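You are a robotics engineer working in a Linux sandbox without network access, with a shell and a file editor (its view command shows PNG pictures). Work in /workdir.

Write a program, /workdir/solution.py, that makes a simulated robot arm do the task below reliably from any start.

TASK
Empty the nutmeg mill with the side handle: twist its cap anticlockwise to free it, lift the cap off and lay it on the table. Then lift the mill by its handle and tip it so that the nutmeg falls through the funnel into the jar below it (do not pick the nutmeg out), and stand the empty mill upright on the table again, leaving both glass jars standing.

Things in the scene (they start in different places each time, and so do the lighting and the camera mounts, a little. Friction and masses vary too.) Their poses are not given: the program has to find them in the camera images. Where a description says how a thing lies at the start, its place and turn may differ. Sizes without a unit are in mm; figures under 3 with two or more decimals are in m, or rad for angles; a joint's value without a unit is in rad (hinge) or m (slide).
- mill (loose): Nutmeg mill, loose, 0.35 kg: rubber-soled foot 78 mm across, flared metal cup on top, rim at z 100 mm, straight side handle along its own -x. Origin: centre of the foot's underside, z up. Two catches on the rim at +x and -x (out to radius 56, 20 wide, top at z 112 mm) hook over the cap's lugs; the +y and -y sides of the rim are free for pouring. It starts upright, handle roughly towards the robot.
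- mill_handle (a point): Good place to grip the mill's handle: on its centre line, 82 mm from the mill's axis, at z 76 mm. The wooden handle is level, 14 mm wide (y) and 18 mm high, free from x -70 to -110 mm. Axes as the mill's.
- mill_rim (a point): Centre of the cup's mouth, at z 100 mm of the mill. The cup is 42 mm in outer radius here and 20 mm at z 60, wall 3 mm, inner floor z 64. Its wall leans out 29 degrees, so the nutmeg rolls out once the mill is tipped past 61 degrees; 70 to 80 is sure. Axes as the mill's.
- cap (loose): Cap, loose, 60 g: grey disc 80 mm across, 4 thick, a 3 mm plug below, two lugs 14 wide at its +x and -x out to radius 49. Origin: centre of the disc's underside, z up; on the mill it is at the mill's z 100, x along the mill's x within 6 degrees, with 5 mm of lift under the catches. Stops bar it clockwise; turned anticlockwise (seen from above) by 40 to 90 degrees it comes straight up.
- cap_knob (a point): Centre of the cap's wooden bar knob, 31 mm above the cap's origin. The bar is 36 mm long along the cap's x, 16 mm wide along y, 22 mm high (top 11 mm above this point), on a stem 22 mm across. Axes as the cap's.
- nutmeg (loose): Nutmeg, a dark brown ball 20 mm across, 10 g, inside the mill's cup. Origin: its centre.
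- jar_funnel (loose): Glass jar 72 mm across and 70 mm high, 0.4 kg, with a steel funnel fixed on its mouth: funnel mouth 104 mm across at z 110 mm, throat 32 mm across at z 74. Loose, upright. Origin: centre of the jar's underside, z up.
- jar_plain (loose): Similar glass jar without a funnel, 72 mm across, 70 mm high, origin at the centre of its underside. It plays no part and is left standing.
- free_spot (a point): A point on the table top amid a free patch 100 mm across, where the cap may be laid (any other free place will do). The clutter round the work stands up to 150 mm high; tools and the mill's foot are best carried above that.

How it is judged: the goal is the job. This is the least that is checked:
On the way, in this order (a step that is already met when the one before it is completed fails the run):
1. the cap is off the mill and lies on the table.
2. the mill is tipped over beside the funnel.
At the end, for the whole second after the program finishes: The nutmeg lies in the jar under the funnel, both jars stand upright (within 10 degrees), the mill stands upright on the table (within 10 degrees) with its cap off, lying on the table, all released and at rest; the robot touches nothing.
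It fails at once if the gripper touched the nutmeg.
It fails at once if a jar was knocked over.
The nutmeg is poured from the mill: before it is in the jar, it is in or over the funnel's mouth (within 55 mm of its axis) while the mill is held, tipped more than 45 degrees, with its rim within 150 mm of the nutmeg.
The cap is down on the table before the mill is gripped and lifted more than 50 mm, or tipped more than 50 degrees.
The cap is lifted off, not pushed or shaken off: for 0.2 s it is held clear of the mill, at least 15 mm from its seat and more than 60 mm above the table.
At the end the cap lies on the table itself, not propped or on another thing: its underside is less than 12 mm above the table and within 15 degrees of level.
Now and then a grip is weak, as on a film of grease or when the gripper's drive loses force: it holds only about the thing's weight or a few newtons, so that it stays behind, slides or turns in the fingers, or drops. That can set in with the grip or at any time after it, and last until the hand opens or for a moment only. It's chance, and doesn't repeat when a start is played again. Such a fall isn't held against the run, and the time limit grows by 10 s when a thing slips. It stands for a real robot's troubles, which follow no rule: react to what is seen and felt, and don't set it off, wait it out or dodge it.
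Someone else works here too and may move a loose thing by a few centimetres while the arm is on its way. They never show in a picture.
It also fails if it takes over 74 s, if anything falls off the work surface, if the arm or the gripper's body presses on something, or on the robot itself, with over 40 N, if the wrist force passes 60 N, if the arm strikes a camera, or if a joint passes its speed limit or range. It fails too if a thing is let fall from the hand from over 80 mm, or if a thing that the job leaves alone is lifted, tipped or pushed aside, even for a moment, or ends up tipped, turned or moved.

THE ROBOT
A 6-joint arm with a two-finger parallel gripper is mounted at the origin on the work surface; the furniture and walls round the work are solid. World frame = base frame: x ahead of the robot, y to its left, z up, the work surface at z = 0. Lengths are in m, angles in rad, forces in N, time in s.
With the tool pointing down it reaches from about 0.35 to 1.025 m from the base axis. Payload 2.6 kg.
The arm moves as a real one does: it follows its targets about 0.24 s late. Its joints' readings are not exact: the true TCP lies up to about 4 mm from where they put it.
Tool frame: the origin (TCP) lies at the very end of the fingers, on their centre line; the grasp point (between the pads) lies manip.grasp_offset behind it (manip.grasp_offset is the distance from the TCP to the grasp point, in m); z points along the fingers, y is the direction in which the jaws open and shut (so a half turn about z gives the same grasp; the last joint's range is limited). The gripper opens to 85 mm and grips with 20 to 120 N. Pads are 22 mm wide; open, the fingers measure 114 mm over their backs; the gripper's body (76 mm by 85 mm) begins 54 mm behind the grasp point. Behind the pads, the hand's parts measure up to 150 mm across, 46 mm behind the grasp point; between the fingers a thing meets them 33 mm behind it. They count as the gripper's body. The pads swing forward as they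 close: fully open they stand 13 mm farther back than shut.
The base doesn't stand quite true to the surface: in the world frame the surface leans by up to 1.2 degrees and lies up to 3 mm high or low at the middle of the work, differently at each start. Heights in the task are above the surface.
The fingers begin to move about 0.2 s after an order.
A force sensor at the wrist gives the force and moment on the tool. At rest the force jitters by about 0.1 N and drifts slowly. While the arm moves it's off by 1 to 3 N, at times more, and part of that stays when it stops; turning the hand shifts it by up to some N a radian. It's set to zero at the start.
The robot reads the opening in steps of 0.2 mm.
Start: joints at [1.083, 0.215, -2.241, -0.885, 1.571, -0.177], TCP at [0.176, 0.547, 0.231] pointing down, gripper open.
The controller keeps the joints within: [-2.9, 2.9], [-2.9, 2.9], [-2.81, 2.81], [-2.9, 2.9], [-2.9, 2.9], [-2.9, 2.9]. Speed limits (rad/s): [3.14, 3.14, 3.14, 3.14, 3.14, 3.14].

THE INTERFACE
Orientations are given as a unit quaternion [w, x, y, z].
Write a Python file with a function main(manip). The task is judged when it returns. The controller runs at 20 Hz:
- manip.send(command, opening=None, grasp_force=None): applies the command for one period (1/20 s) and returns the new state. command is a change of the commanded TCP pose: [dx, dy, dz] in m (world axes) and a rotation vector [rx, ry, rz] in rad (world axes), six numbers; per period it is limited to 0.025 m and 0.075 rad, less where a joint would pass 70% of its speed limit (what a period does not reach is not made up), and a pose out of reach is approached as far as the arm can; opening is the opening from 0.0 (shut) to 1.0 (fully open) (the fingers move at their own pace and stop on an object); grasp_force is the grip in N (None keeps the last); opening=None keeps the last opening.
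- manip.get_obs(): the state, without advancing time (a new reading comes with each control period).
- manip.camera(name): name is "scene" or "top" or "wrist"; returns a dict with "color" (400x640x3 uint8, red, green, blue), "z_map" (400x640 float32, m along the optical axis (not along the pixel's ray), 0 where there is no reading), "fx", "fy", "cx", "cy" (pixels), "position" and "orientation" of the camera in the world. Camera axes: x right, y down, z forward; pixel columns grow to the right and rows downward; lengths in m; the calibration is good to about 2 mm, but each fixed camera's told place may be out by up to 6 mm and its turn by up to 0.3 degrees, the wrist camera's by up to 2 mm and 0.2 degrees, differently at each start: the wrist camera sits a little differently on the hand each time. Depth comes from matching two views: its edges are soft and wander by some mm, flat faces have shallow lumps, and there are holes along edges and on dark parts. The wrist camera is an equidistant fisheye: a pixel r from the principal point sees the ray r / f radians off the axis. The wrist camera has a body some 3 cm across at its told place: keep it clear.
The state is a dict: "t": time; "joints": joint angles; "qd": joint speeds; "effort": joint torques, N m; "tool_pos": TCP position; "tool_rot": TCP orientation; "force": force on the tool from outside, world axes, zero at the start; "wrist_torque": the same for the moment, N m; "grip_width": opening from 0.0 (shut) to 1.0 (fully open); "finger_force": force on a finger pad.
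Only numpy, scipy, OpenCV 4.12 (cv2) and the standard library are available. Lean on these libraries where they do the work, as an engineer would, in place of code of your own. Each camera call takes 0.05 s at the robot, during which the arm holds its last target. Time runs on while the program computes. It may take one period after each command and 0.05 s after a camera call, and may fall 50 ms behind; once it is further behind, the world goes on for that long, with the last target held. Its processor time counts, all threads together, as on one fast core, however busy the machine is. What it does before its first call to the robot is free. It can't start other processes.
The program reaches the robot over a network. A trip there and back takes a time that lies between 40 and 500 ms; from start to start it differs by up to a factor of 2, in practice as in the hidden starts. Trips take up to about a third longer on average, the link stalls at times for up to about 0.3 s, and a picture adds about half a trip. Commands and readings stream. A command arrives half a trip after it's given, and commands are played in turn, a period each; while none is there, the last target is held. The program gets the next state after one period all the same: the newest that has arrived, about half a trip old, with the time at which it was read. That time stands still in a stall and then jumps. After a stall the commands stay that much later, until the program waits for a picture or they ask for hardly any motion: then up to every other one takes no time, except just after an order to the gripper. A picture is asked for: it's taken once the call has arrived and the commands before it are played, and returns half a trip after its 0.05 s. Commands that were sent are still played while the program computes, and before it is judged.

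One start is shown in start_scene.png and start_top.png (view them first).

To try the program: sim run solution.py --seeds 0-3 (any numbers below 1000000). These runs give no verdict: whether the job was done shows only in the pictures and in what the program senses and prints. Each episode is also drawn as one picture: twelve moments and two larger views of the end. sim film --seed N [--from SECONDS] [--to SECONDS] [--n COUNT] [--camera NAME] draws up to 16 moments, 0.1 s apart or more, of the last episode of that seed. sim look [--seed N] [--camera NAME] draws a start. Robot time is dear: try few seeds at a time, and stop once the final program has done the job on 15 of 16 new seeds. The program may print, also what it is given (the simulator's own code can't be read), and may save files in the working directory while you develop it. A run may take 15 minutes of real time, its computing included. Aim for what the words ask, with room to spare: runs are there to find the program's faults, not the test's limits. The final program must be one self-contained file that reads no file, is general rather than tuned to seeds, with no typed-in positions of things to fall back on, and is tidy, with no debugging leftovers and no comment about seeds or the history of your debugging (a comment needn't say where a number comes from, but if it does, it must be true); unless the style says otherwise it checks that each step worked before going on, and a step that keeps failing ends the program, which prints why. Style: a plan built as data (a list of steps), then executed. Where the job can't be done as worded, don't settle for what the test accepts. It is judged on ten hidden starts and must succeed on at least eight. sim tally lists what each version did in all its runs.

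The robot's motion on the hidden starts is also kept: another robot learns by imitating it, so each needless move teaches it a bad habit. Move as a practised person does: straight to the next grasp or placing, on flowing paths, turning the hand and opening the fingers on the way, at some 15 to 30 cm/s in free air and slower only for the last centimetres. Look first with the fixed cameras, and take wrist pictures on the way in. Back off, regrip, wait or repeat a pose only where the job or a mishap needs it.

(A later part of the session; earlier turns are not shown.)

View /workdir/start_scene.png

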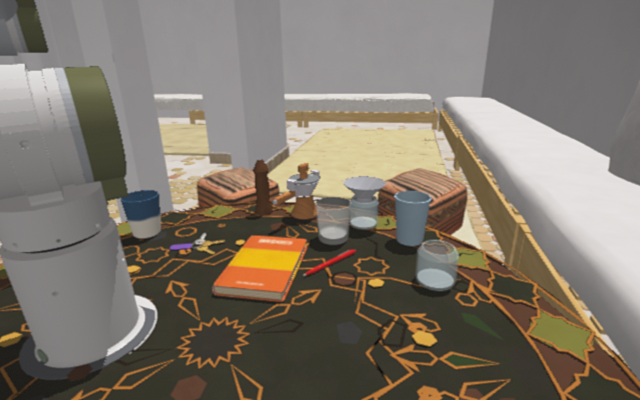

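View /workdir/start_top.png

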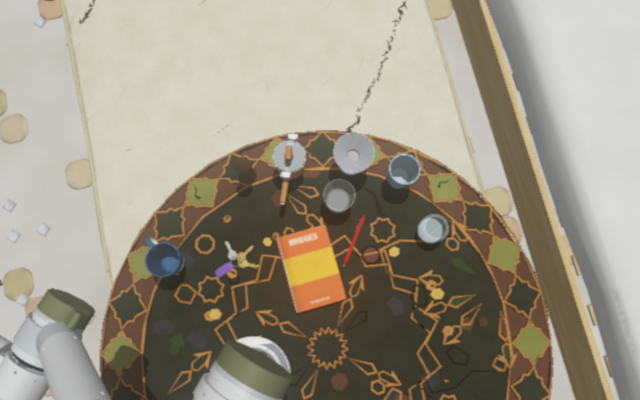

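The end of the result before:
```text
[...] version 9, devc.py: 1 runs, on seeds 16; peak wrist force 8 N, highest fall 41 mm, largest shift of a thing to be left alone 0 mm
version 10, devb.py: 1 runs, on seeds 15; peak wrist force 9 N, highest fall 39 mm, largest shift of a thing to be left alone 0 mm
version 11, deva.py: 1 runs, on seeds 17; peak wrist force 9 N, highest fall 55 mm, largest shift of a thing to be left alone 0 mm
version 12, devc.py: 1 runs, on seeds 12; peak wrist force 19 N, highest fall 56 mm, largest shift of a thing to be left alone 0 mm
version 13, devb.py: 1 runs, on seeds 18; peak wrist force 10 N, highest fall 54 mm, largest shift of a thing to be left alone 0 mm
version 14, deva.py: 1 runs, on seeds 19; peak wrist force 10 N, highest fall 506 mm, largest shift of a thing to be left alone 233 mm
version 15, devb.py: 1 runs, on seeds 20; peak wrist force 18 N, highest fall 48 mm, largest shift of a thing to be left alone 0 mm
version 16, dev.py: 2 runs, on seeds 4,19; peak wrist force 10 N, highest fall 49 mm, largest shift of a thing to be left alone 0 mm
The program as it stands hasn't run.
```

```bash
cd /workdir && sim run solution.py --seeds 100-103 2>&1 | tee -a final.log
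```

```bash
cd /workdir && sed -n 356,700p solution.py
```

```bash
cd /workdir && sed -n 700,966p solution.py
```

```text
seed 100: ran (24.94 s, 0.28 s of it while the program computed)
  peaks (forces smoothed over 0.04 s; joint_speed as a share of its limit): {'wrist_N': 6.36, 'joint_speed': 0.4}
  printed:
      0.0 s  survey
      0.2 s  reach over the knob
      3.4 s  grip the knob
      4.8 s  twist the cap
      6.2 s  lift the cap
      7.0 s  carry the cap
      8.2 s  lay the cap down
     10.4 s  reach over the handle
     11.5 s  grip the handle
     13.4 s  lift the mill
     14.5 s  carry it to the funnel
     16.1 s  aim
     16.6 s  pour
     18.2 s  carry it back
     20.3 s  stand it down
     22.8 s  confirm
             the nutmeg is in the jar
    Done.
seed 101: ran (25.56 s, 0.24 s of it while the program computed)
  peaks (forces smoothed over 0.04 s; joint_speed as a share of its limit): {'wrist_N': 8.23, 'joint_speed': 0.41}
  printed:
      0.0 s  survey
      0.2 s  reach over the knob
      3.4 s  grip the knob
      5.2 s  twist the cap
      6.5 s  lift the cap
      7.3 s  carry the cap
      8.7 s  lay the cap down
     11.4 s  reach over the handle
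     12.4 s  grip the handle
     14.3 s  lift the mill
     15.4 s  carry it to the funnel
     16.9 s  aim
     17.4 s  pour
     19.0 s  carry it back
     21.0 s  stand it down
     23.5 s  confirm
             the nutmeg is in the jar
    Done.
seed 102: ran (24.77 s, 0.18 s of it while the program computed)
  peaks (forces smoothed over 0.04 s; joint_speed as a share of its limit): {'wrist_N': 11.1, 'joint_speed': 0.39}; upsets: ['jar_funnel was moved 26 mm at 3.4 s']
  printed:
      0.0 s  survey
      0.2 s  reach over the knob
      3.2 s  grip the knob
      4.8 s  twist the cap
      6.2 s  lift the cap
      7.6 s  carry the cap
      8.6 s  lay the cap down
     10.9 s  reach over the handle
     11.7 s  grip the handle
     14.0 s  lift the mill
     15.2 s  carry it to the funnel
     16.5 s  aim
     16.9 s  pour
     18.5 s  carry it back
     20.2 s  stand it down
     22.7 s  confirm
             the nutmeg is in the jar
    Done.
seed 103: ran (27.92 s, 0.42 s of it while the program computed)
  peaks (forces smoothed over 0.04 s; joint_speed as a share of its limit): {'wrist_N': 10.7, 'joint_speed': 0.38}; upsets: ['jar_funnel was moved 18 mm at 17.4 s']
  printed:
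      0.0 s  survey
      0.3 s  reach over the knob
      3.7 s  grip the knob
      5.4 s  twist the cap
      7.0 s  lift the cap
      7.9 s  carry the cap
      8.9 s  lay the cap down
     11.3 s  reach over the handle
     12.3 s  grip the handle
     14.6 s  lift the mill
     15.8 s  carry it to the funnel
     17.5 s  aim
     19.2 s  pour
     20.8 s  carry it back
     23.1 s  stand it down
     25.7 s  confirm
             the nutmeg is in the jar
    Done.
seed 100 drawn, picture: /workdir/pics/film_41_100.png
seed 101 drawn, picture: /workdir/pics/film_41_101.png
seed 102 drawn, picture: /workdir/pics/film_41_102.png
seed 103 drawn, picture: /workdir/pics/film_41_103.png
4 run
```

```text
    rays = {}

    def __init__(self, arm, name):
        shot = arm.manip.camera(name)
        arm.state = arm.manip.get_obs()
        self.shot, self.fisheye = shot, name == "wrist"
        self.step = 2 if self.fisheye else 1
        self.origin = arm.lean.apply(shot["position"], inverse=True)
        self.axes = (arm.lean.inv() * from_quat(shot["orientation"])).as_matrix()
        self.depth = cv2.medianBlur(shot["z_map"], 3)[::self.step, ::self.step].copy()
        if name not in self.rays:
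            self.rays[name] = self.pixel_rays()
        self.local = self.rays[name] * self.depth[..., None]
        self.image = self.local @ self.axes.T.astype(np.float32) + self.origin.astype(np.float32)
        self.valid = self.depth > 0
        self.plane = self.fit_table(arm.level)
        self.image[..., 2] -= self.table_z(self.image)
        near = np.ones((3, 3), np.uint8)
        spread = cv2.dilate(self.depth, near) - cv2.erode(np.where(self.valid, self.depth, np.float32(9)), near)
        self.sharp = self.valid & (spread < 0.008 + 0.025 * self.depth)

    def pixel_rays(self):
        rows, columns = np.indices(self.depth.shape) * self.step
        x, y = (columns - self.shot["cx"]) / self.shot["fx"], (rows - self.shot["cy"]) / self.shot["fy"]
        if self.fisheye:
            angle = np.hypot(x, y) + 1e-9
            x, y = x * np.tan(angle) / angle, y * np.tan(angle) / angle
        return np.dstack([x, y, np.ones_like(x)]).astype(np.float32)

    def fit_table(self, level):
        points = self.image[::3, ::3][self.valid[::3, ::3]].astype(float)
        points = points[np.hypot(points[:, 0], points[:, 1]) < 1.0]
        design, plane = np.c_[points[:, :2], np.ones(len(points))], np.array([0, 0, level])
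        for band in (0.02, 0.01, 0.006, 0.004):
            flat = abs(design @ plane - points[:, 2]) < band
            if flat.sum() < 600:
                return np.array([0, 0, level])
            plane = np.linalg.lstsq(design[flat], points[flat, 2], rcond=None)[0]
        return plane

    def table_z(self, points):
        return points[..., 0] * self.plane[0] + points[..., 1] * self.plane[1] + self.plane[2]

    def standing(self, mask, lowest=0.015):
        """The masked points that lie between the table and the top of the tallest clutter."""
        return self.image[mask & (self.image[..., 2] > lowest) & (self.image[..., 2] < 0.175)].astype(float)

    def sees_past(self, points):
        """Which of these points the wrist camera looks right through."""
        local = (points + np.outer(self.table_z(points), [0, 0, 1]) - self.origin) @ self.axes
        off_axis = np.hypot(local[:, 0], local[:, 1]) + 1e-9
        scale = self.shot["fx"] * np.arctan2(off_axis, local[:, 2]) / off_axis
        column = np.rint((local[:, 0] * scale + self.shot["cx"]) / self.step).astype(int)
        row = np.rint((local[:, 1] * scale + self.shot["cy"]) / self.step).astype(int)
        nearest = np.pad(cv2.erode(self.depth, np.ones((3, 3), np.uint8)), 1)
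        seen = nearest[np.clip(row + 1, 0, nearest.shape[0] - 1), np.clip(column + 1, 0, nearest.shape[1] - 1)]
        return (seen > 0) & (seen > local[:, 2] + 0.008)


class Clutter:
    """What stands on the table: begun from the fixed cameras, corrected by each wrist picture."""

    def __init__(self, top, scene):
        flat = occupancy(top.image[top.valid & (abs(top.image[..., 2]) < 0.008)])
        outlines = cv2.findContours(cv2.morphologyEx(flat, cv2.MORPH_OPEN, disc(CELL)),
                                    cv2.RETR_EXTERNAL, cv2.CHAIN_APPROX_SIMPLE)[0]
        table = cv2.fillConvexPoly(np.zeros_like(flat), cv2.convexHull(max(outlines, key=cv2.contourArea)), 1)
        self.to_edge = distance_to(1 - table)
        above, aside = top.standing(top.valid), scene.standing(scene.sharp)
        aside = aside[distance_to(occupancy(above))[cells(aside)] < 0.012]
        self.rough, self.fine = self.thin(np.vstack([above, aside])), np.zeros((0, 3))
        self.flat_things = np.zeros(GRID_SHAPE, np.uint8)
        self.inspected = np.zeros(GRID_SHAPE, np.uint8)
        self.rebuild()

    @staticmethod
    def thin(points):
        key = np.floor(points / 0.003).astype(np.int64) @ [1 << 24, 1 << 12, 1]
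        return points[np.unique(key, return_index=True)[1]]

    def rebuild(self):
        points = np.vstack([self.rough, self.fine])
        self.heights = np.zeros(GRID_SHAPE, np.float32)
        np.maximum.at(self.heights, cells(points), points[:, 2].astype(np.float32))
        self.padded = {room: cv2.dilate(self.heights, disc(room + CELL / 2)) + room
                       for room in (TRAVEL_ROOM, POUR_ROOM)}

    def update(self, view, mask):
        new = self.thin(view.standing(mask))
        self.fine = self.thin(np.vstack([new, self.fine[~view.sees_past(self.fine)]]))
        self.rough = self.rough[~view.sees_past(self.rough)]
        if len(new):
            self.rough = self.rough[cKDTree(new).query(self.rough, distance_upper_bound=0.018)[0] > 0.018]
        height = cv2.medianBlur(np.ascontiguousarray(view.image[..., 2]), 3)
        low = (abs(view.image[..., 2]) < 0.016) | ~view.valid
        close = mask & (cv2.erode(low.astype(np.uint8), np.ones((9, 9), np.uint8)) > 0)
        close &= np.linalg.norm(view.local, axis=2) < 0.50
        self.inspected |= occupancy(view.image[close])
        self.flat_things |= occupancy(view.image[close & (height > 0.003)])
        self.rebuild()

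    def remove(self, belongs, xy, z, yaw):
        """Take out a thing that the hand has got hold of."""
        def others(points):
            return points[~belongs(Rotation.from_euler("z", -yaw).apply(points - np.r_[xy, z]))]
        self.rough, self.fine = others(self.rough), others(self.fine)
        self.rebuild()

    def safe_height(self, poses, shape, room=TRAVEL_ROOM):
        """For each pose, the lowest z at which `shape` passes over everything."""
        points = place(poses, shape)
        return np.atleast_2d(poses)[:, 2] + (self.padded[room][cells(points)] - points[..., 2]).max(1)

    def route(self, start, end, shape, room=TRAVEL_ROOM):
        """Poses from over `start` to over `end`, in an arch over whatever is between."""
        poses = np.linspace(start, end, int(np.linalg.norm((end - start)[:2]) / 0.02) + 4)
        for _ in range(5):      # a straight line may pass closer to the base than the elbow can fold
            poses[1:-1, :2] *= 1 + 0.015 * (inverse_kinematics(poses[1:-1])[0][:, 2:3] < -FOLDED)
        poses[:, 2] = arch(np.maximum(poses[:, 2], self.safe_height(poses, shape, room)))
        return poses

    def clearance(self, poses, shape, ignore=None):
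        """For each pose, the least room round `shape` as it comes straight down to that pose."""
        placed = place(poses, shape)
        rows, columns = np.nonzero(self.heights)
        tops = np.c_[centres(rows, columns), self.heights[rows, columns]]
        tops = tops[np.linalg.norm(tops[:, :2] - placed[..., :2].mean((0, 1)), axis=1) < 0.25]
        if ignore:
            tops = tops[~ignore(tops)]
        columns = np.vstack([tops - [0, 0, drop] for drop in np.arange(0, 0.17, 0.008)])
        tree = cKDTree(columns[columns[:, 2] > 0], balanced_tree=False, compact_nodes=False)
        return np.minimum(tree.query(placed, distance_upper_bound=0.03)[0].min(1), 0.03)


def match_rings(points, rings, near=None, within=0.075):
    """The place where the points look most like `rings`, and how well they do (1 is perfect)."""
    window = np.s_[:, :]
    if near is not None:
        (top, bottom), (left, right) = cells(near + np.array([[-1], [1]]) * (within + 0.064))
        window = np.s_[top:bottom + 1, left:right + 1]
    score = np.zeros(GRID_SHAPE, np.float32)
    for low, high, inner, outer, weight in rings:
        kernel = disc(outer, inner).astype(np.float32)
        layer = occupancy(points[(points[:, 2] > low) & (points[:, 2] < high)])[window].astype(np.float32)
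        score[window] += weight * cv2.filter2D(layer, -1, kernel / kernel.sum(), borderType=cv2.BORDER_CONSTANT)
    if near is not None:
        score[distance_to(occupancy(np.array([near]))) > within] = -1
    best = np.unravel_index(score.argmax(), GRID_SHAPE)
    return centres(*best)[0], score[best]


def fit_cone(points, cone, xy):
    """Refine the axis of a hollow cone from the points on its wall."""
    points = points[(points[:, 2] > cone.low + 0.005) & (points[:, 2] < cone.high - 0.003)]
    radius = cone.radius - cone.slope * (cone.high - points[:, 2])
    for band in (0.010, 0.005):
        wall = abs(np.linalg.norm(points[:, :2] - xy, axis=1) - radius) < band
        if wall.sum() < 30:
            break
        xy = least_squares(lambda c: np.linalg.norm(points[wall, :2] - c[:2], axis=1) - radius[wall] - c[2],
                           [*xy, 0], loss="soft_l1", f_scale=0.001, max_nfev=8).x[:2]
    return xy


def find_funnel(points, near):
    """The funnel's axis from a wrist picture, which may show only a part of it; or None."""
    xy, score = match_rings(points, FUNNEL_RINGS, near)
    if score < 0.2:
        return None
    xy = fit_cone(points, FUNNEL, xy)
    offset = points[:, :2] - xy
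    reach = np.linalg.norm(offset, axis=1)
    inside = (reach > 0.022) & (reach < 0.046) & (points[:, 2] > FUNNEL.low)
    if inside.sum() < 120:
        return None
    misfit = points[inside, 2] - FUNNEL.high + (FUNNEL.radius - reach[inside]) / FUNNEL.slope
    on_wall = abs(misfit - np.median(misfit)) < 0.004
    sectors = np.unique(np.floor(np.arctan2(*offset[inside][on_wall].T) / np.radians(20)))
    return xy if on_wall.mean() > 0.85 and abs(np.median(misfit)) < 0.008 and len(sectors) >= 6 else None


def find_handle(points, xy, lowest, near_yaw, within_degrees):
    """The yaw of the mill at `xy`, from its handle; None if no handle shows."""
    offset = points[:, :2] - xy
    reach = np.linalg.norm(offset, axis=1)
    offset = offset[(reach > 0.066) & (reach < 0.108) & (points[:, 2] > lowest) & (points[:, 2] < 0.095)]
    yaws = near_yaw + np.radians(np.arange(-within_degrees, within_degrees + 1, 2))
    along = -offset @ np.array([np.cos(yaws), np.sin(yaws)])
    across = -offset @ np.array([-np.sin(yaws), np.cos(yaws)])
    bar = (along > 0) & (abs(across) < 0.009)
    flanks = (along > 0) & (abs(across) > 0.014) & (abs(across) < 0.026)
    best = np.argmax(bar.sum(0) - 2 * flanks.sum(0))
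    if bar[:, best].sum() < 15:
        return None
    bar = (along[:, best] > 0) & (abs(across[:, best]) < 0.013)
    return yaws[best] + np.percentile(across[bar, best] / along[bar, best], [5, 95]).mean()


def find_catches(points, xy, near_yaw):
    """The yaw of the mill at `xy`, from the catches on its rim; None if they do not show."""
    offset = points[:, :2] - xy
    reach = np.linalg.norm(offset, axis=1)
    offset = offset[(reach > 0.046) & (reach < 0.058) & (abs(points[:, 2] - CATCH_TOP - 0.003) < 0.004)]
    if len(offset) < 15:
        return None
    return near_yaw + np.median(wrap(2 * (np.arctan2(offset[:, 1], offset[:, 0]) - near_yaw))) / 2


def fit_disc(points, centre):
    """The height at `centre` and the normal of the top of the cap's disc; None if it is not there."""
    offset = points - centre
    reach = np.linalg.norm(offset[:, :2], axis=1)
    offset = offset[(reach > 0.020) & (reach < 0.036) & (abs(offset[:, 2]) < 0.022)]
    if len(offset) < 80:
        return None
    design = np.c_[offset[:, :2], np.ones(len(offset))]
    fit = least_squares(lambda c: design @ c - offset[:, 2], [0, 0, np.median(offset[:, 2])],
                        jac=lambda c: design, loss="soft_l1", f_scale=0.001, max_nfev=15)
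    if (abs(fit.fun) < 0.002).mean() < 0.6:
        return None
    normal = np.r_[-fit.x[:2], 1]
    return centre[2] + fit.x[2], normal / np.linalg.norm(normal)


def find_cap(points, near, within, heights):
    """The pose of a cap lying knob up at about one of `heights`, its yaw closest to `near`'s; or None."""
    matches = [(*match_rings(points - [0, 0, z], CAP_RINGS, near[:2], within), z) for z in heights]
    for xy, score, z in sorted(matches, key=lambda match: -match[1])[:3]:
        top = fit_disc(points, np.r_[xy, z + DISC_TOP]) if score > 0.45 else None
        if top is None:
            continue
        lean = Rotation.align_vectors(top[1], [0, 0, 1])[0]
        local = lean.apply(points - np.r_[xy, top[0]], inverse=True)
        bar = local[(np.hypot(local[:, 0], local[:, 1]) < 0.04) & (abs(local[:, 2] - KNOB_TOP + DISC_TOP) < 0.004), :2]
        if len(bar) < 30:
            continue
        bar = bar[np.linalg.norm(bar - np.median(bar, axis=0), axis=1) < 0.023]
        axes = np.linalg.eigh(np.cov(bar.T))[1]
        low, high = np.percentile(bar @ axes, [2, 98], axis=0)
        if 0.008 < high[0] - low[0] < 0.022 and 0.024 < high[1] - low[1] < 0.042:
            yaw = near[3] + wrap(2 * (np.arctan2(axes[1, 1], axes[0, 1]) - near[3])) / 2
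            origin = np.r_[xy, top[0]] + lean.apply(np.r_[axes @ (low + high) / 2, -DISC_TOP])
            angles = (lean * Rotation.from_euler("z", yaw)).as_euler("ZXY")
            return np.r_[origin, angles[0], angles[1:] * (np.hypot(*angles[1:]) > np.radians(3))]
    return None


def turned_surface(heights, radii):
    """Dense points on the surface of revolution through these corners of its profile."""
    corners = np.c_[radii, heights]
    profile = np.vstack([np.linspace(a, b, int(np.linalg.norm(b - a) / 0.0012) + 2)
                         for a, b in zip(corners, corners[1:])])
    return np.vstack([ring(r, z, int(5000 * r) + 4) for r, z in profile])


def mill_surfaces():
    """The open mill as seen from above, and as seen from any side when it has swung in the fingers."""
    tops, across = np.arange(0.045, 0.0561, 0.001), np.arange(-0.010, 0.0101, 0.001)
    above = np.vstack([turned_surface([CUP.low, CUP.low, CUP.high, CUP.high], [0, 0.019, CUP.radius, 0.042]),
                       block(np.r_[-tops, tops], across, [CATCH_TOP]),
                       block(np.arange(-0.114, -0.035, 0.001), across[3:-3], [HANDLE_TOP])])
    sides = np.vstack([turned_surface([0, 0.008, 0.020, 0.060, CUP.high], [0.039, 0.038, 0.032, 0.020, 0.042]),
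                       block([-0.056, 0.056], across, np.arange(0.094, CATCH_TOP, 0.001))])
    return cKDTree(above), cKDTree(np.vstack([above, sides]))


MILL_SURFACES = mill_surfaces()


def find_mill_in_hand(tool_points, grip):
    """The grip as the wrist camera shows it, or None if the mill is not in the hand."""
    near = tool_points[(np.linalg.norm(tool_points, axis=1) < 0.14) & (abs(tool_points[:, 1]) < 0.045)]
    if len(near) < 300:
        return None
    near = near[::len(near) // 300]

    def gaps(trial, surface, limit):
        return np.minimum(surface.query(in_thing(trial, near), distance_upper_bound=limit)[0], limit)

    swung = [pivoted(grip, pitch) for pitch in grip[2] + np.radians(np.arange(-100, 41, 5))]
    for surface, enough in zip(MILL_SURFACES, (0.7, 0.45)):
        start = min(swung, key=lambda trial: gaps(trial, surface, 0.008).mean())
        fit = least_squares(gaps, start, args=(surface, 0.012), loss="cauchy", f_scale=0.002,
                            x_scale=[1, 1, 12], max_nfev=15)
        if (fit.fun < 0.002).mean() > enough:
            return fit.x
    return None


def nutmeg_in_cup(mill_points):
    """Whether something stands proud of the inside of the cup."""
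    r, z = np.hypot(mill_points[:, 0], mill_points[:, 1]), mill_points[:, 2]
    inside = (z > CUP.low + 0.007) & (z < CUP.high + 0.008) & (r < CUP.radius - CUP.slope * (CUP.high - z) - 0.007)
    return inside.sum() > 25


def jar_floor(scene, near):
    """The colours that the scene camera shows over the floor of the funnel's jar."""
    points = scene.standing(scene.sharp)
    xy, score = match_rings(points, FUNNEL_RINGS, near, 0.025)
    xy = fit_cone(points, FUNNEL, xy) if score > 0.35 else near
    floor = np.vstack([ring(r, 0.012, round(2500 * r)) for r in np.arange(0.002, 0.027, 0.0025)])
    local = (floor + np.r_[xy, scene.table_z(xy)] - scene.origin) @ scene.axes
    shot = scene.shot
    pixels = local[:, :2] / local[:, 2:] * [shot["fx"], shot["fy"]] + [shot["cx"], shot["cy"]]
    return cv2.remap(shot["color"], pixels[None].astype(np.float32), None, cv2.INTER_LINEAR)[0] + 1.0


def nutmeg_in_jar(before, after):
    """Whether something dark brown has come to lie on the jar's pale floor."""
    redder = after[:, 0] / after[:, 2] - before[:, 0] / before[:, 2]
    shade = after.sum(1) / before.sum(1)
    return ((redder > 0.08) & (shade < 0.8 * np.median(shade))).mean() > 0.025


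# ---------------------------------------------------------------------------- the job

# A wrist picture: the view, its points over the table, and (in the tool frame) all that are not on the hand.
Sight = namedtuple("Sight", "view points near_hand")


class Job:
    """The steps of the job, and what has been learnt about the scene so far."""

    def __init__(self, manip):
        self.arm = Arm(manip)
        self.camera_origin = self.camera_axes = None    # the wrist camera in the tool frame
        self.clutter = self.to_flat_things = None       # the latter from before the cap was on the table
        self.datum = None                               # height of the mill's foot over the table as seen
        self.mill_xy = self.mill_yaw = None             # where the mill stands, or last stood
        self.cap = self.cap_place = None                # the cap's pose; the tool's that lays it down
        self.funnel = self.empty_jar = None             # its axis; how the floor of its jar looked at first
        self.held = self.grip = None                    # held is None, on_cap or on_mill
        self.hand_pitch = self.empty_moment = None      # as they were when the handle was gripped
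        self.tipping = None                             # the tool's poses at TIPS
        self.funnel_seen = self.poured = self.spilt = False

    # ------------------------------------------------------------------------ looking

    def survey(self):
        arm = self.arm
        top, scene, wrist = View(arm, "top"), View(arm, "scene"), arm.manip.camera("wrist")
        to_tool = from_quat(arm.state["tool_rot"]).inv()
        self.camera_origin = to_tool.apply(wrist["position"] - arm.state["tool_pos"]).astype(np.float32)
        self.camera_axes = (to_tool * from_quat(wrist["orientation"])).as_matrix().astype(np.float32)
```

```text
        self.camera_axes = (to_tool * from_quat(wrist["orientation"])).as_matrix().astype(np.float32)
        points = top.standing(top.valid)
        self.mill_xy, score = match_rings(points - [0, 0, SEAT_Z], CAP_RINGS, points[:, :2].mean(0), 0.6)
        funnel, funnel_score = match_rings(points, FUNNEL_RINGS, points[:, :2].mean(0), 0.6)
        if min(score, funnel_score) < 0.55:
            raise StepFailed("the top camera does not show the mill and the funnel")
        self.funnel = fit_cone(points, FUNNEL, funnel)
        self.empty_jar = jar_floor(scene, self.funnel)
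        bearing = np.arctan2(self.mill_xy[1], self.mill_xy[0])
        yaw = find_handle(points, self.mill_xy, 0.04, bearing, 66)
        self.mill_yaw = bearing if yaw is None else yaw
        self.cap = np.r_[self.mill_xy, SEAT_Z, self.mill_yaw, 0, 0]
        self.clutter = Clutter(top, scene)
        self.to_flat_things = distance_to(self.clutter.flat_things)
        slope = (top.plane + scene.plane) / 2
        arm.set_lean(Rotation.from_rotvec([slope[1], -slope[0], 0]))

    def look(self):
        """Take a wrist picture, and bring the clutter and the funnel up to date from it."""
        view = View(self.arm, "wrist")
        tool = view.local @ self.camera_axes.T + self.camera_origin
        border = np.ones((7, 7), np.uint8)
        hand = view.valid & (abs(tool[..., 0]) < 0.024) & (abs(tool[..., 1]) < 0.085) & (tool[..., 2] < 0.003)
        clear = view.sharp & (cv2.dilate(hand.astype(np.uint8), border) == 0)
        all_points, near_hand = view.standing(clear, 0.0055), tool[clear].astype(float)
        if self.held:
            held = self.held(in_thing(self.grip, tool.reshape(-1, 3))).reshape(hand.shape)
            clear &= cv2.dilate(held.astype(np.uint8), border) == 0
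        self.clutter.update(view, clear)
        funnel = find_funnel(view.standing(clear), self.funnel)
        self.funnel_seen = funnel is not None
        if self.funnel_seen:
            self.funnel = funnel
        return Sight(view, all_points, near_hand)

    def take_level(self, sight, xy):
        """Take the table's height at `xy` from this picture."""
        self.arm.level = sight.view.table_z(xy) + self.datum

    # ------------------------------------------------------------------------ gripping

    def hover(self, pose, shape):
        """Travel to over `pose` and begin to come down, to where a picture shows what is under the hand."""
        pose = pose.copy()
        pose[2] = max(pose[2], self.clutter.safe_height(pose, shape, POUR_ROOM)[0])
        self.arm.move(self.clutter.route(self.arm.goal, raised(pose, 0.035), shape), FAST)
        self.arm.move([pose], NEAR)

    def take(self, pose, approach, force, width):
        """Come straight down from `approach` over something `width` wide, and shut the fingers on it."""
        arm = self.arm
        if np.linalg.norm((arm.goal - pose)[:2]) > 0.015:
            arm.move([np.r_[pose[:2], arm.goal[2], pose[3:]]], NEAR)
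        arm.move([raised(pose, approach)], NEAR)
        if not arm.lower(pose, 0.012):
            raise StepFailed("the fingers met something on the way down")
        self.empty_moment = arm.nose_moment
        arm.close(force)
        self.make_firm(width)

    def make_firm(self, width):
        """Check the grip on something that still stands by itself; if it is weak, open a little and shut again."""
        arm = self.arm
        for _ in range(ATTEMPTS):
            if abs(arm.gap - width) > 0.005:
                raise StepFailed(f"the fingers stand {1000 * arm.gap:.0f} mm apart, not {1000 * width:.0f}")
            if arm.gripping:
                return
            print("         the grip is weak: gripping again")
            arm.release((width + 0.014) / STROKE)
            arm.close(arm.force)
        raise StepFailed("the grip stays weak")

    def put_down(self, pose):
        """Lower what is held until it stands; fails if it meets something well short of that."""
        arm = self.arm
        if not arm.lower(pose, 0.014) and arm.pose[2] > pose[2] + 0.018:
            arm.move([raised(arm.goal, 0.02)], NEAR)
            raise StepFailed("something is in the way")

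    def let_go(self, opening, rise):
        self.arm.release(opening)
        self.held = None
        self.arm.move([raised(self.arm.goal, rise)], CARRY)

    # ------------------------------------------------------------------------ the cap

    def cap_seated(self):
        return np.linalg.norm(self.cap[:3] - np.r_[self.mill_xy, SEAT_Z]) < 0.012 and not self.cap[4:].any()

    def cap_laid(self):
        return self.cap[2] < PLUG + 0.003 and not self.cap[4:].any() and self.to_flat_things[cells(self.cap)] > 0.04

    def on_knob(self):
        """The tool's pose for gripping the cap where it lies."""
        return np.r_[place(self.cap, np.array([[0, 0, -CAP_GRIP[1]]]))[0, 0], self.cap[3:]]

    def locate_cap(self, sight, within, heights):
        """Update the cap's pose from a picture; False if it does not show."""
        cap = find_cap(sight.points, self.cap, within, np.add(heights, self.datum or 0))
        if cap is None:
            return False
        if self.datum is None:
            self.datum = cap[2] - SEAT_Z
        self.cap = raised(cap, -self.datum)
        if abs(self.cap[2] - SEAT_Z) < 0.003 and not cap[4:].any():
            self.to_flat_things = distance_to(self.clutter.flat_things)
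            yaw = find_catches(sight.points, cap[:2], self.mill_yaw)
            if yaw is not None:
                self.mill_xy, self.mill_yaw = cap[:2], yaw
            elif np.linalg.norm(cap[:2] - self.mill_xy) < 0.06:
                self.mill_xy = cap[:2]
        return True

    def reach_over_knob(self):
        arm, hand = self.arm, hand_shape(CAP_OPENING)
        arm.opening = CAP_OPENING
        if np.linalg.norm((self.cap - arm.goal)[:2]) > 0.3:
            arm.move(self.clutter.route(arm.goal, raised(self.on_knob(), 0.09), hand)[1:-9], FAST)
            self.locate_cap(self.look(), 0.075, [self.cap[2]])
        self.hover(raised(self.on_knob(), 0.05), hand)

    def grip_knob(self):
        sight = self.look()
        if not self.locate_cap(sight, 0.075, [self.cap[2]]):
            raise StepFailed("the cap does not show under the hand")
        self.take_level(sight, self.cap[:2])
        self.take(self.on_knob(), 0.032, LIGHT_GRIP, KNOB_WIDTH)
        self.grip, self.held, self.cap_place = CAP_GRIP, on_cap, None

    def watch_cap(self):
        if self.arm.gap < KNOB_WIDTH / 2:
            raise StepFailed("the knob has slipped out of the fingers")

    def twist_cap(self):
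        arm = self.arm
        if not self.cap_seated():
            return
        # The twist ends by taking up the joints' friction, so that the cap then rises straight past the catches.
        taut = arm.goal[:3] + np.r_[LIFT_LEAD * self.mill_xy / np.linalg.norm(self.mill_xy), LIFT_LEAD / 2]
        for _ in range(2):
            self.cap[3] = self.mill_yaw + TWIST
            arm.move([np.r_[arm.goal[:3], self.cap[3] - 0.1, 0, 0], np.r_[taut, self.cap[3], 0, 0]],
                     SLOW, watch=self.watch_cap)
            yaw = find_catches(self.look().points, self.mill_xy, self.mill_yaw)
            self.mill_yaw = self.mill_yaw if yaw is None else yaw
            if abs(self.cap[3] - self.mill_yaw - TWIST) < np.radians(16):
                arm.arrive(0.015, self.watch_cap)
                self.make_firm(KNOB_WIDTH)
                return
        raise StepFailed("the mill turns with its cap")

    def choose_cap_place(self):
        """The nearest bare patch that the cap can be laid on without passing over much."""
        clutter = self.clutter
        bare = np.minimum(distance_to(clutter.flat_things | (clutter.heights > 0)), clutter.to_edge)
        tall = distance_to(clutter.heights > 0.04)
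        unseen = cv2.blur(1 - clutter.inspected.astype(np.float32), (21, 21))
        free = np.nonzero((bare > 0.052) & (tall > 0.07) & (np.indices(GRID_SHAPE) % 2 == 0).all(0))
        spots = centres(*free)
        way = np.linspace(self.cap[:2], spots, 12)[4:]
        cost = (np.linalg.norm(spots - self.cap[:2], axis=1) + unseen[free]
                + 0.3 * np.exp(-(tall[cells(way)] / 0.04) ** 2).mean(0)
                + 8 * np.maximum(0.068 - bare[free], 0) + 4 * np.maximum(0.095 - tall[free], 0))
        poses = np.c_[spots, np.tile([PLUG + CAP_GRIP[1], self.arm.goal[3], 0, 0], (len(spots), 1))]
        for batch in np.array_split(poses[np.argsort(cost)], len(poses) // 100 + 1) if len(poses) else ():
            roomy = clutter.safe_height(batch, hand_shape(HANDLE_OPENING), POUR_ROOM) < batch[:, 2]
            joints, reachable = inverse_kinematics(raised(batch, 0.06))
            good = batch[roomy & reachable & (joints[:, 2] > -FOLDED)]
            if len(good):
                return good[0]
        raise Hopeless("there is no free patch for the cap")

    def lift_cap(self):
        arm, start = self.arm, self.arm.goal
        on_the_mill = np.linalg.norm(self.cap[:2] - self.mill_xy) < 0.03

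        def watch():
            if not arm.gripping:
                raise StepFailed("the knob slipped in the fingers")
        try:
            arm.move([raised(start, 0.016)], SLOW, watch=watch)
            self.clutter.remove(on_cap, self.cap[:2], self.cap[2] + 0.04 * on_the_mill, 0)
            arm.move([raised(start, 0.055)], NEAR, watch=watch)
            if on_the_mill:
                arm.wait(1.0, watch, until=lambda: arm.pose[2] > start[2] + 0.013)
                if find_catches(self.look().points, self.mill_xy, self.mill_yaw) is None:
                    raise StepFailed("the mill came up with the cap")
        except StepFailed:
            # Stop the rise; what still hangs in the fingers is put back rather than dropped.
            arm.halt()
            arm.wait(0.5)
            if arm.gap > KNOB_WIDTH / 2:
                arm.lower(raised(start, self.cap_sag(self.look())[0]), 0.03)
            raise
        self.cap_place = self.choose_cap_place()

    def carry_cap(self):
        arm, shape = self.arm, np.vstack([hand_shape(0.2), in_tool(CAP_GRIP, CAP_SHAPE)])
        route = self.clutter.route(arm.goal, raised(self.cap_place, 0.08), shape)
        arm.move([*route, raised(self.cap_place, 0.05)], CARRY, watch=self.watch_cap)

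    def cap_sag(self, sight):
        """How far the cap has slid down in the fingers, and how far it has pitched in them."""
        top = fit_disc(in_thing(CAP_GRIP, sight.near_hand), np.zeros(3))
        if top is None:
            return 0.0, 0.0
        pitch = np.arctan2(top[1][0], top[1][2])
        return DISC_TOP - top[0], pitch * (abs(pitch) > np.radians(4))

    def lay_cap(self):
        arm, sight = self.arm, self.look()
        self.watch_cap()
        if distance_to(self.clutter.heights > 0.02)[cells(self.cap_place)] < 0.05:
            raise StepFailed("the cap's patch is no longer free")
        self.take_level(sight, self.cap_place[:2])
        sunk, pitch = self.cap_sag(sight)
        pose = self.cap_place + [0, 0, sunk, 0, 0, -pitch]
        self.cap = np.r_[pose[:2], PLUG, pose[3], 0, 0]
        self.put_down(pose)
        self.let_go(HANDLE_OPENING, 0.06)
        onward = arm.goal + 0.25 * (self.over_handle() - arm.goal)
        onward[2] = 0.17
        arm.move(self.clutter.route(arm.goal, onward, hand_shape(HANDLE_OPENING)), CARRY)
        arm.wait(1.0, until=lambda: arm.pose[2] > 0.07)
        if not (self.locate_cap(self.look(), 0.03, [PLUG]) and self.cap_laid()):
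            raise StepFailed("the cap does not lie flat on the table")

    def search(self, found, about):
        """Look from where the hand is, then from higher up round `about`, until `found` says yes."""
        arm, bearing = self.arm, np.arctan2(about[1], about[0])
        for xy in (None, about, 0.42 * about / np.linalg.norm(about)):
            if xy is not None:
                arm.move([np.r_[xy, 0.32, bearing, 0, 0]], FAST)
            arm.arrive(0.015)
            if found(self.look()):
                return True
        return False

    def recover_cap(self):
        """Take the cap elsewhere if it still hangs in the hand, or else find it again; say how to go on."""
        last = self.arm.pose
        if self.held and self.cap_place is not None and self.arm.gap > KNOB_WIDTH / 2:
            self.clutter.flat_things[cells(self.cap_place)] = 1
            self.cap_place = self.choose_cap_place()
            return "carry the cap"
        self.let_go(CAP_OPENING, max(0.22 - last[2], 0))
        heights = np.arange(PLUG, 0.125, 0.012)
        if not self.search(lambda sight: self.locate_cap(sight, 0.3, heights), (last[:2] + self.cap[:2]) / 2):
            raise Hopeless("the cap is nowhere to be seen with its knob up")
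        return "reach over the handle" if self.cap_laid() else "reach over the knob"

    # ------------------------------------------------------------------------ the mill

    def choose_grip(self):
        """The grip on the handle that keeps the hand clear of the mill's neighbours."""
        grips = np.array([pivoted([x, z, 0], pitch) for x, z, pitch in HANDLE_GRIPS])
        hand, turn = hand_shape(HANDLE_OPENING), Rotation.from_euler("z", -self.mill_yaw)
        poses = np.array([holding(grip, self.mill_xy, 0, self.mill_yaw) for grip in grips])
        room = self.clutter.clearance(poses, hand, lambda tops: on_mill(turn.apply(tops - np.r_[self.mill_xy, 0])))
        to_cup = np.array([cKDTree(in_tool(grip, CUP_SHAPE)).query(hand)[0].min() for grip in grips])
        cost = (100 * np.maximum(0.014 - room, 0) + 100 * np.maximum(0.010 - to_cup, 0)
                + abs(HANDLE_GRIPS - HANDLE_GRIPS[0]) @ [10, 20, 1] + 10 * ~inverse_kinematics(poses)[1])
        return grips[cost.argmin()]

    def locate_mill(self, sight, within=0.075):
        """Update the place of the open mill from a picture; False if it does not show standing."""
```

View /workdir/pics/film_41_103.png

```bash
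cd /workdir && python3 -c "
import cv2;print(cv2.imread('pics/film_41_103.png').shape)"
```

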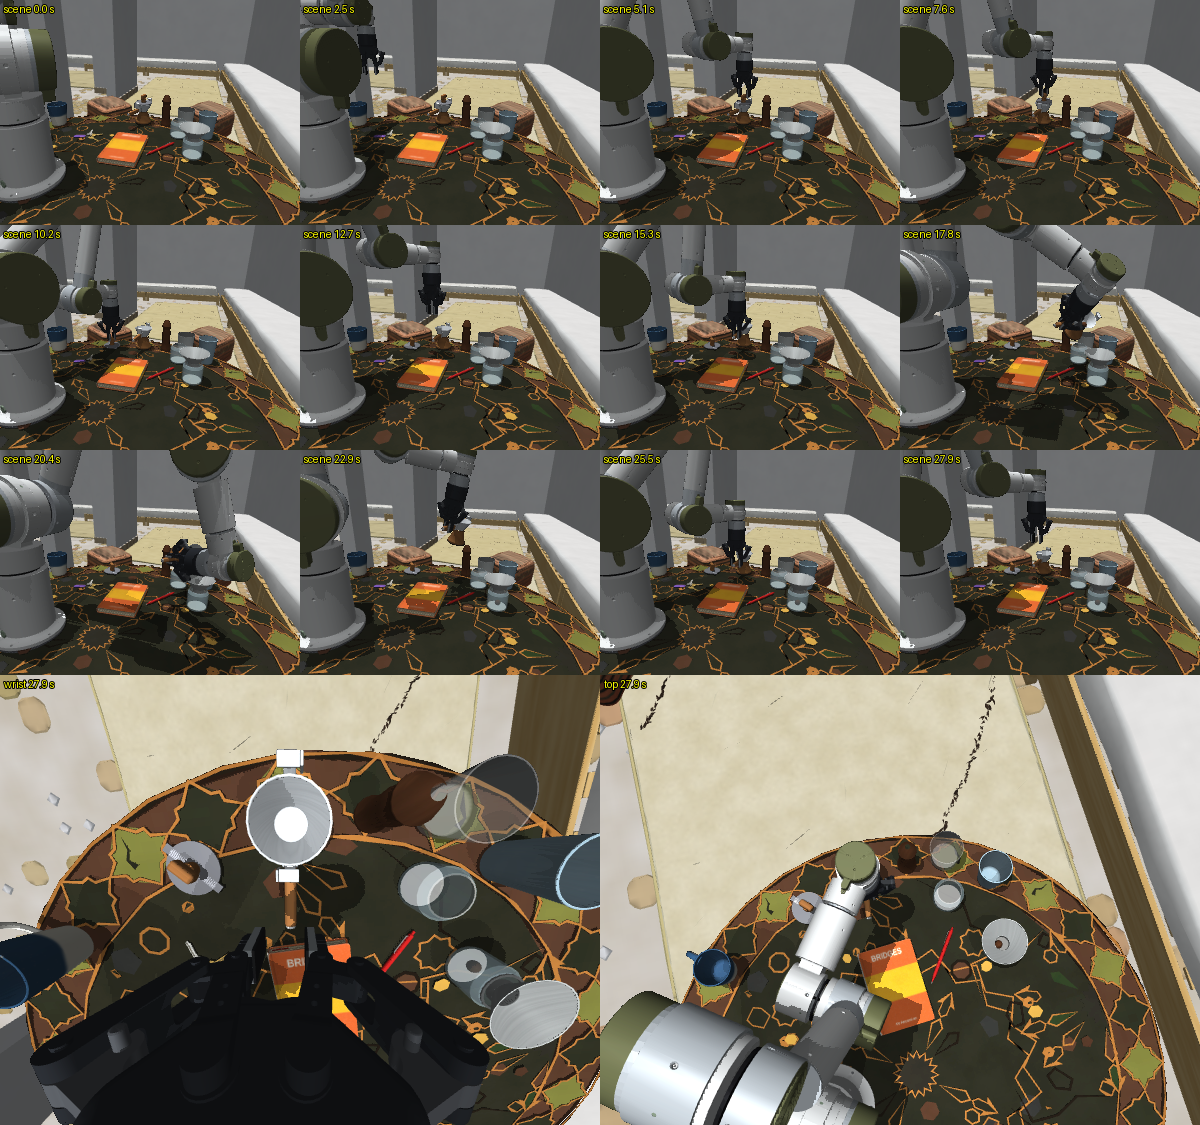

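```text
(1125, 1200, 3)
```

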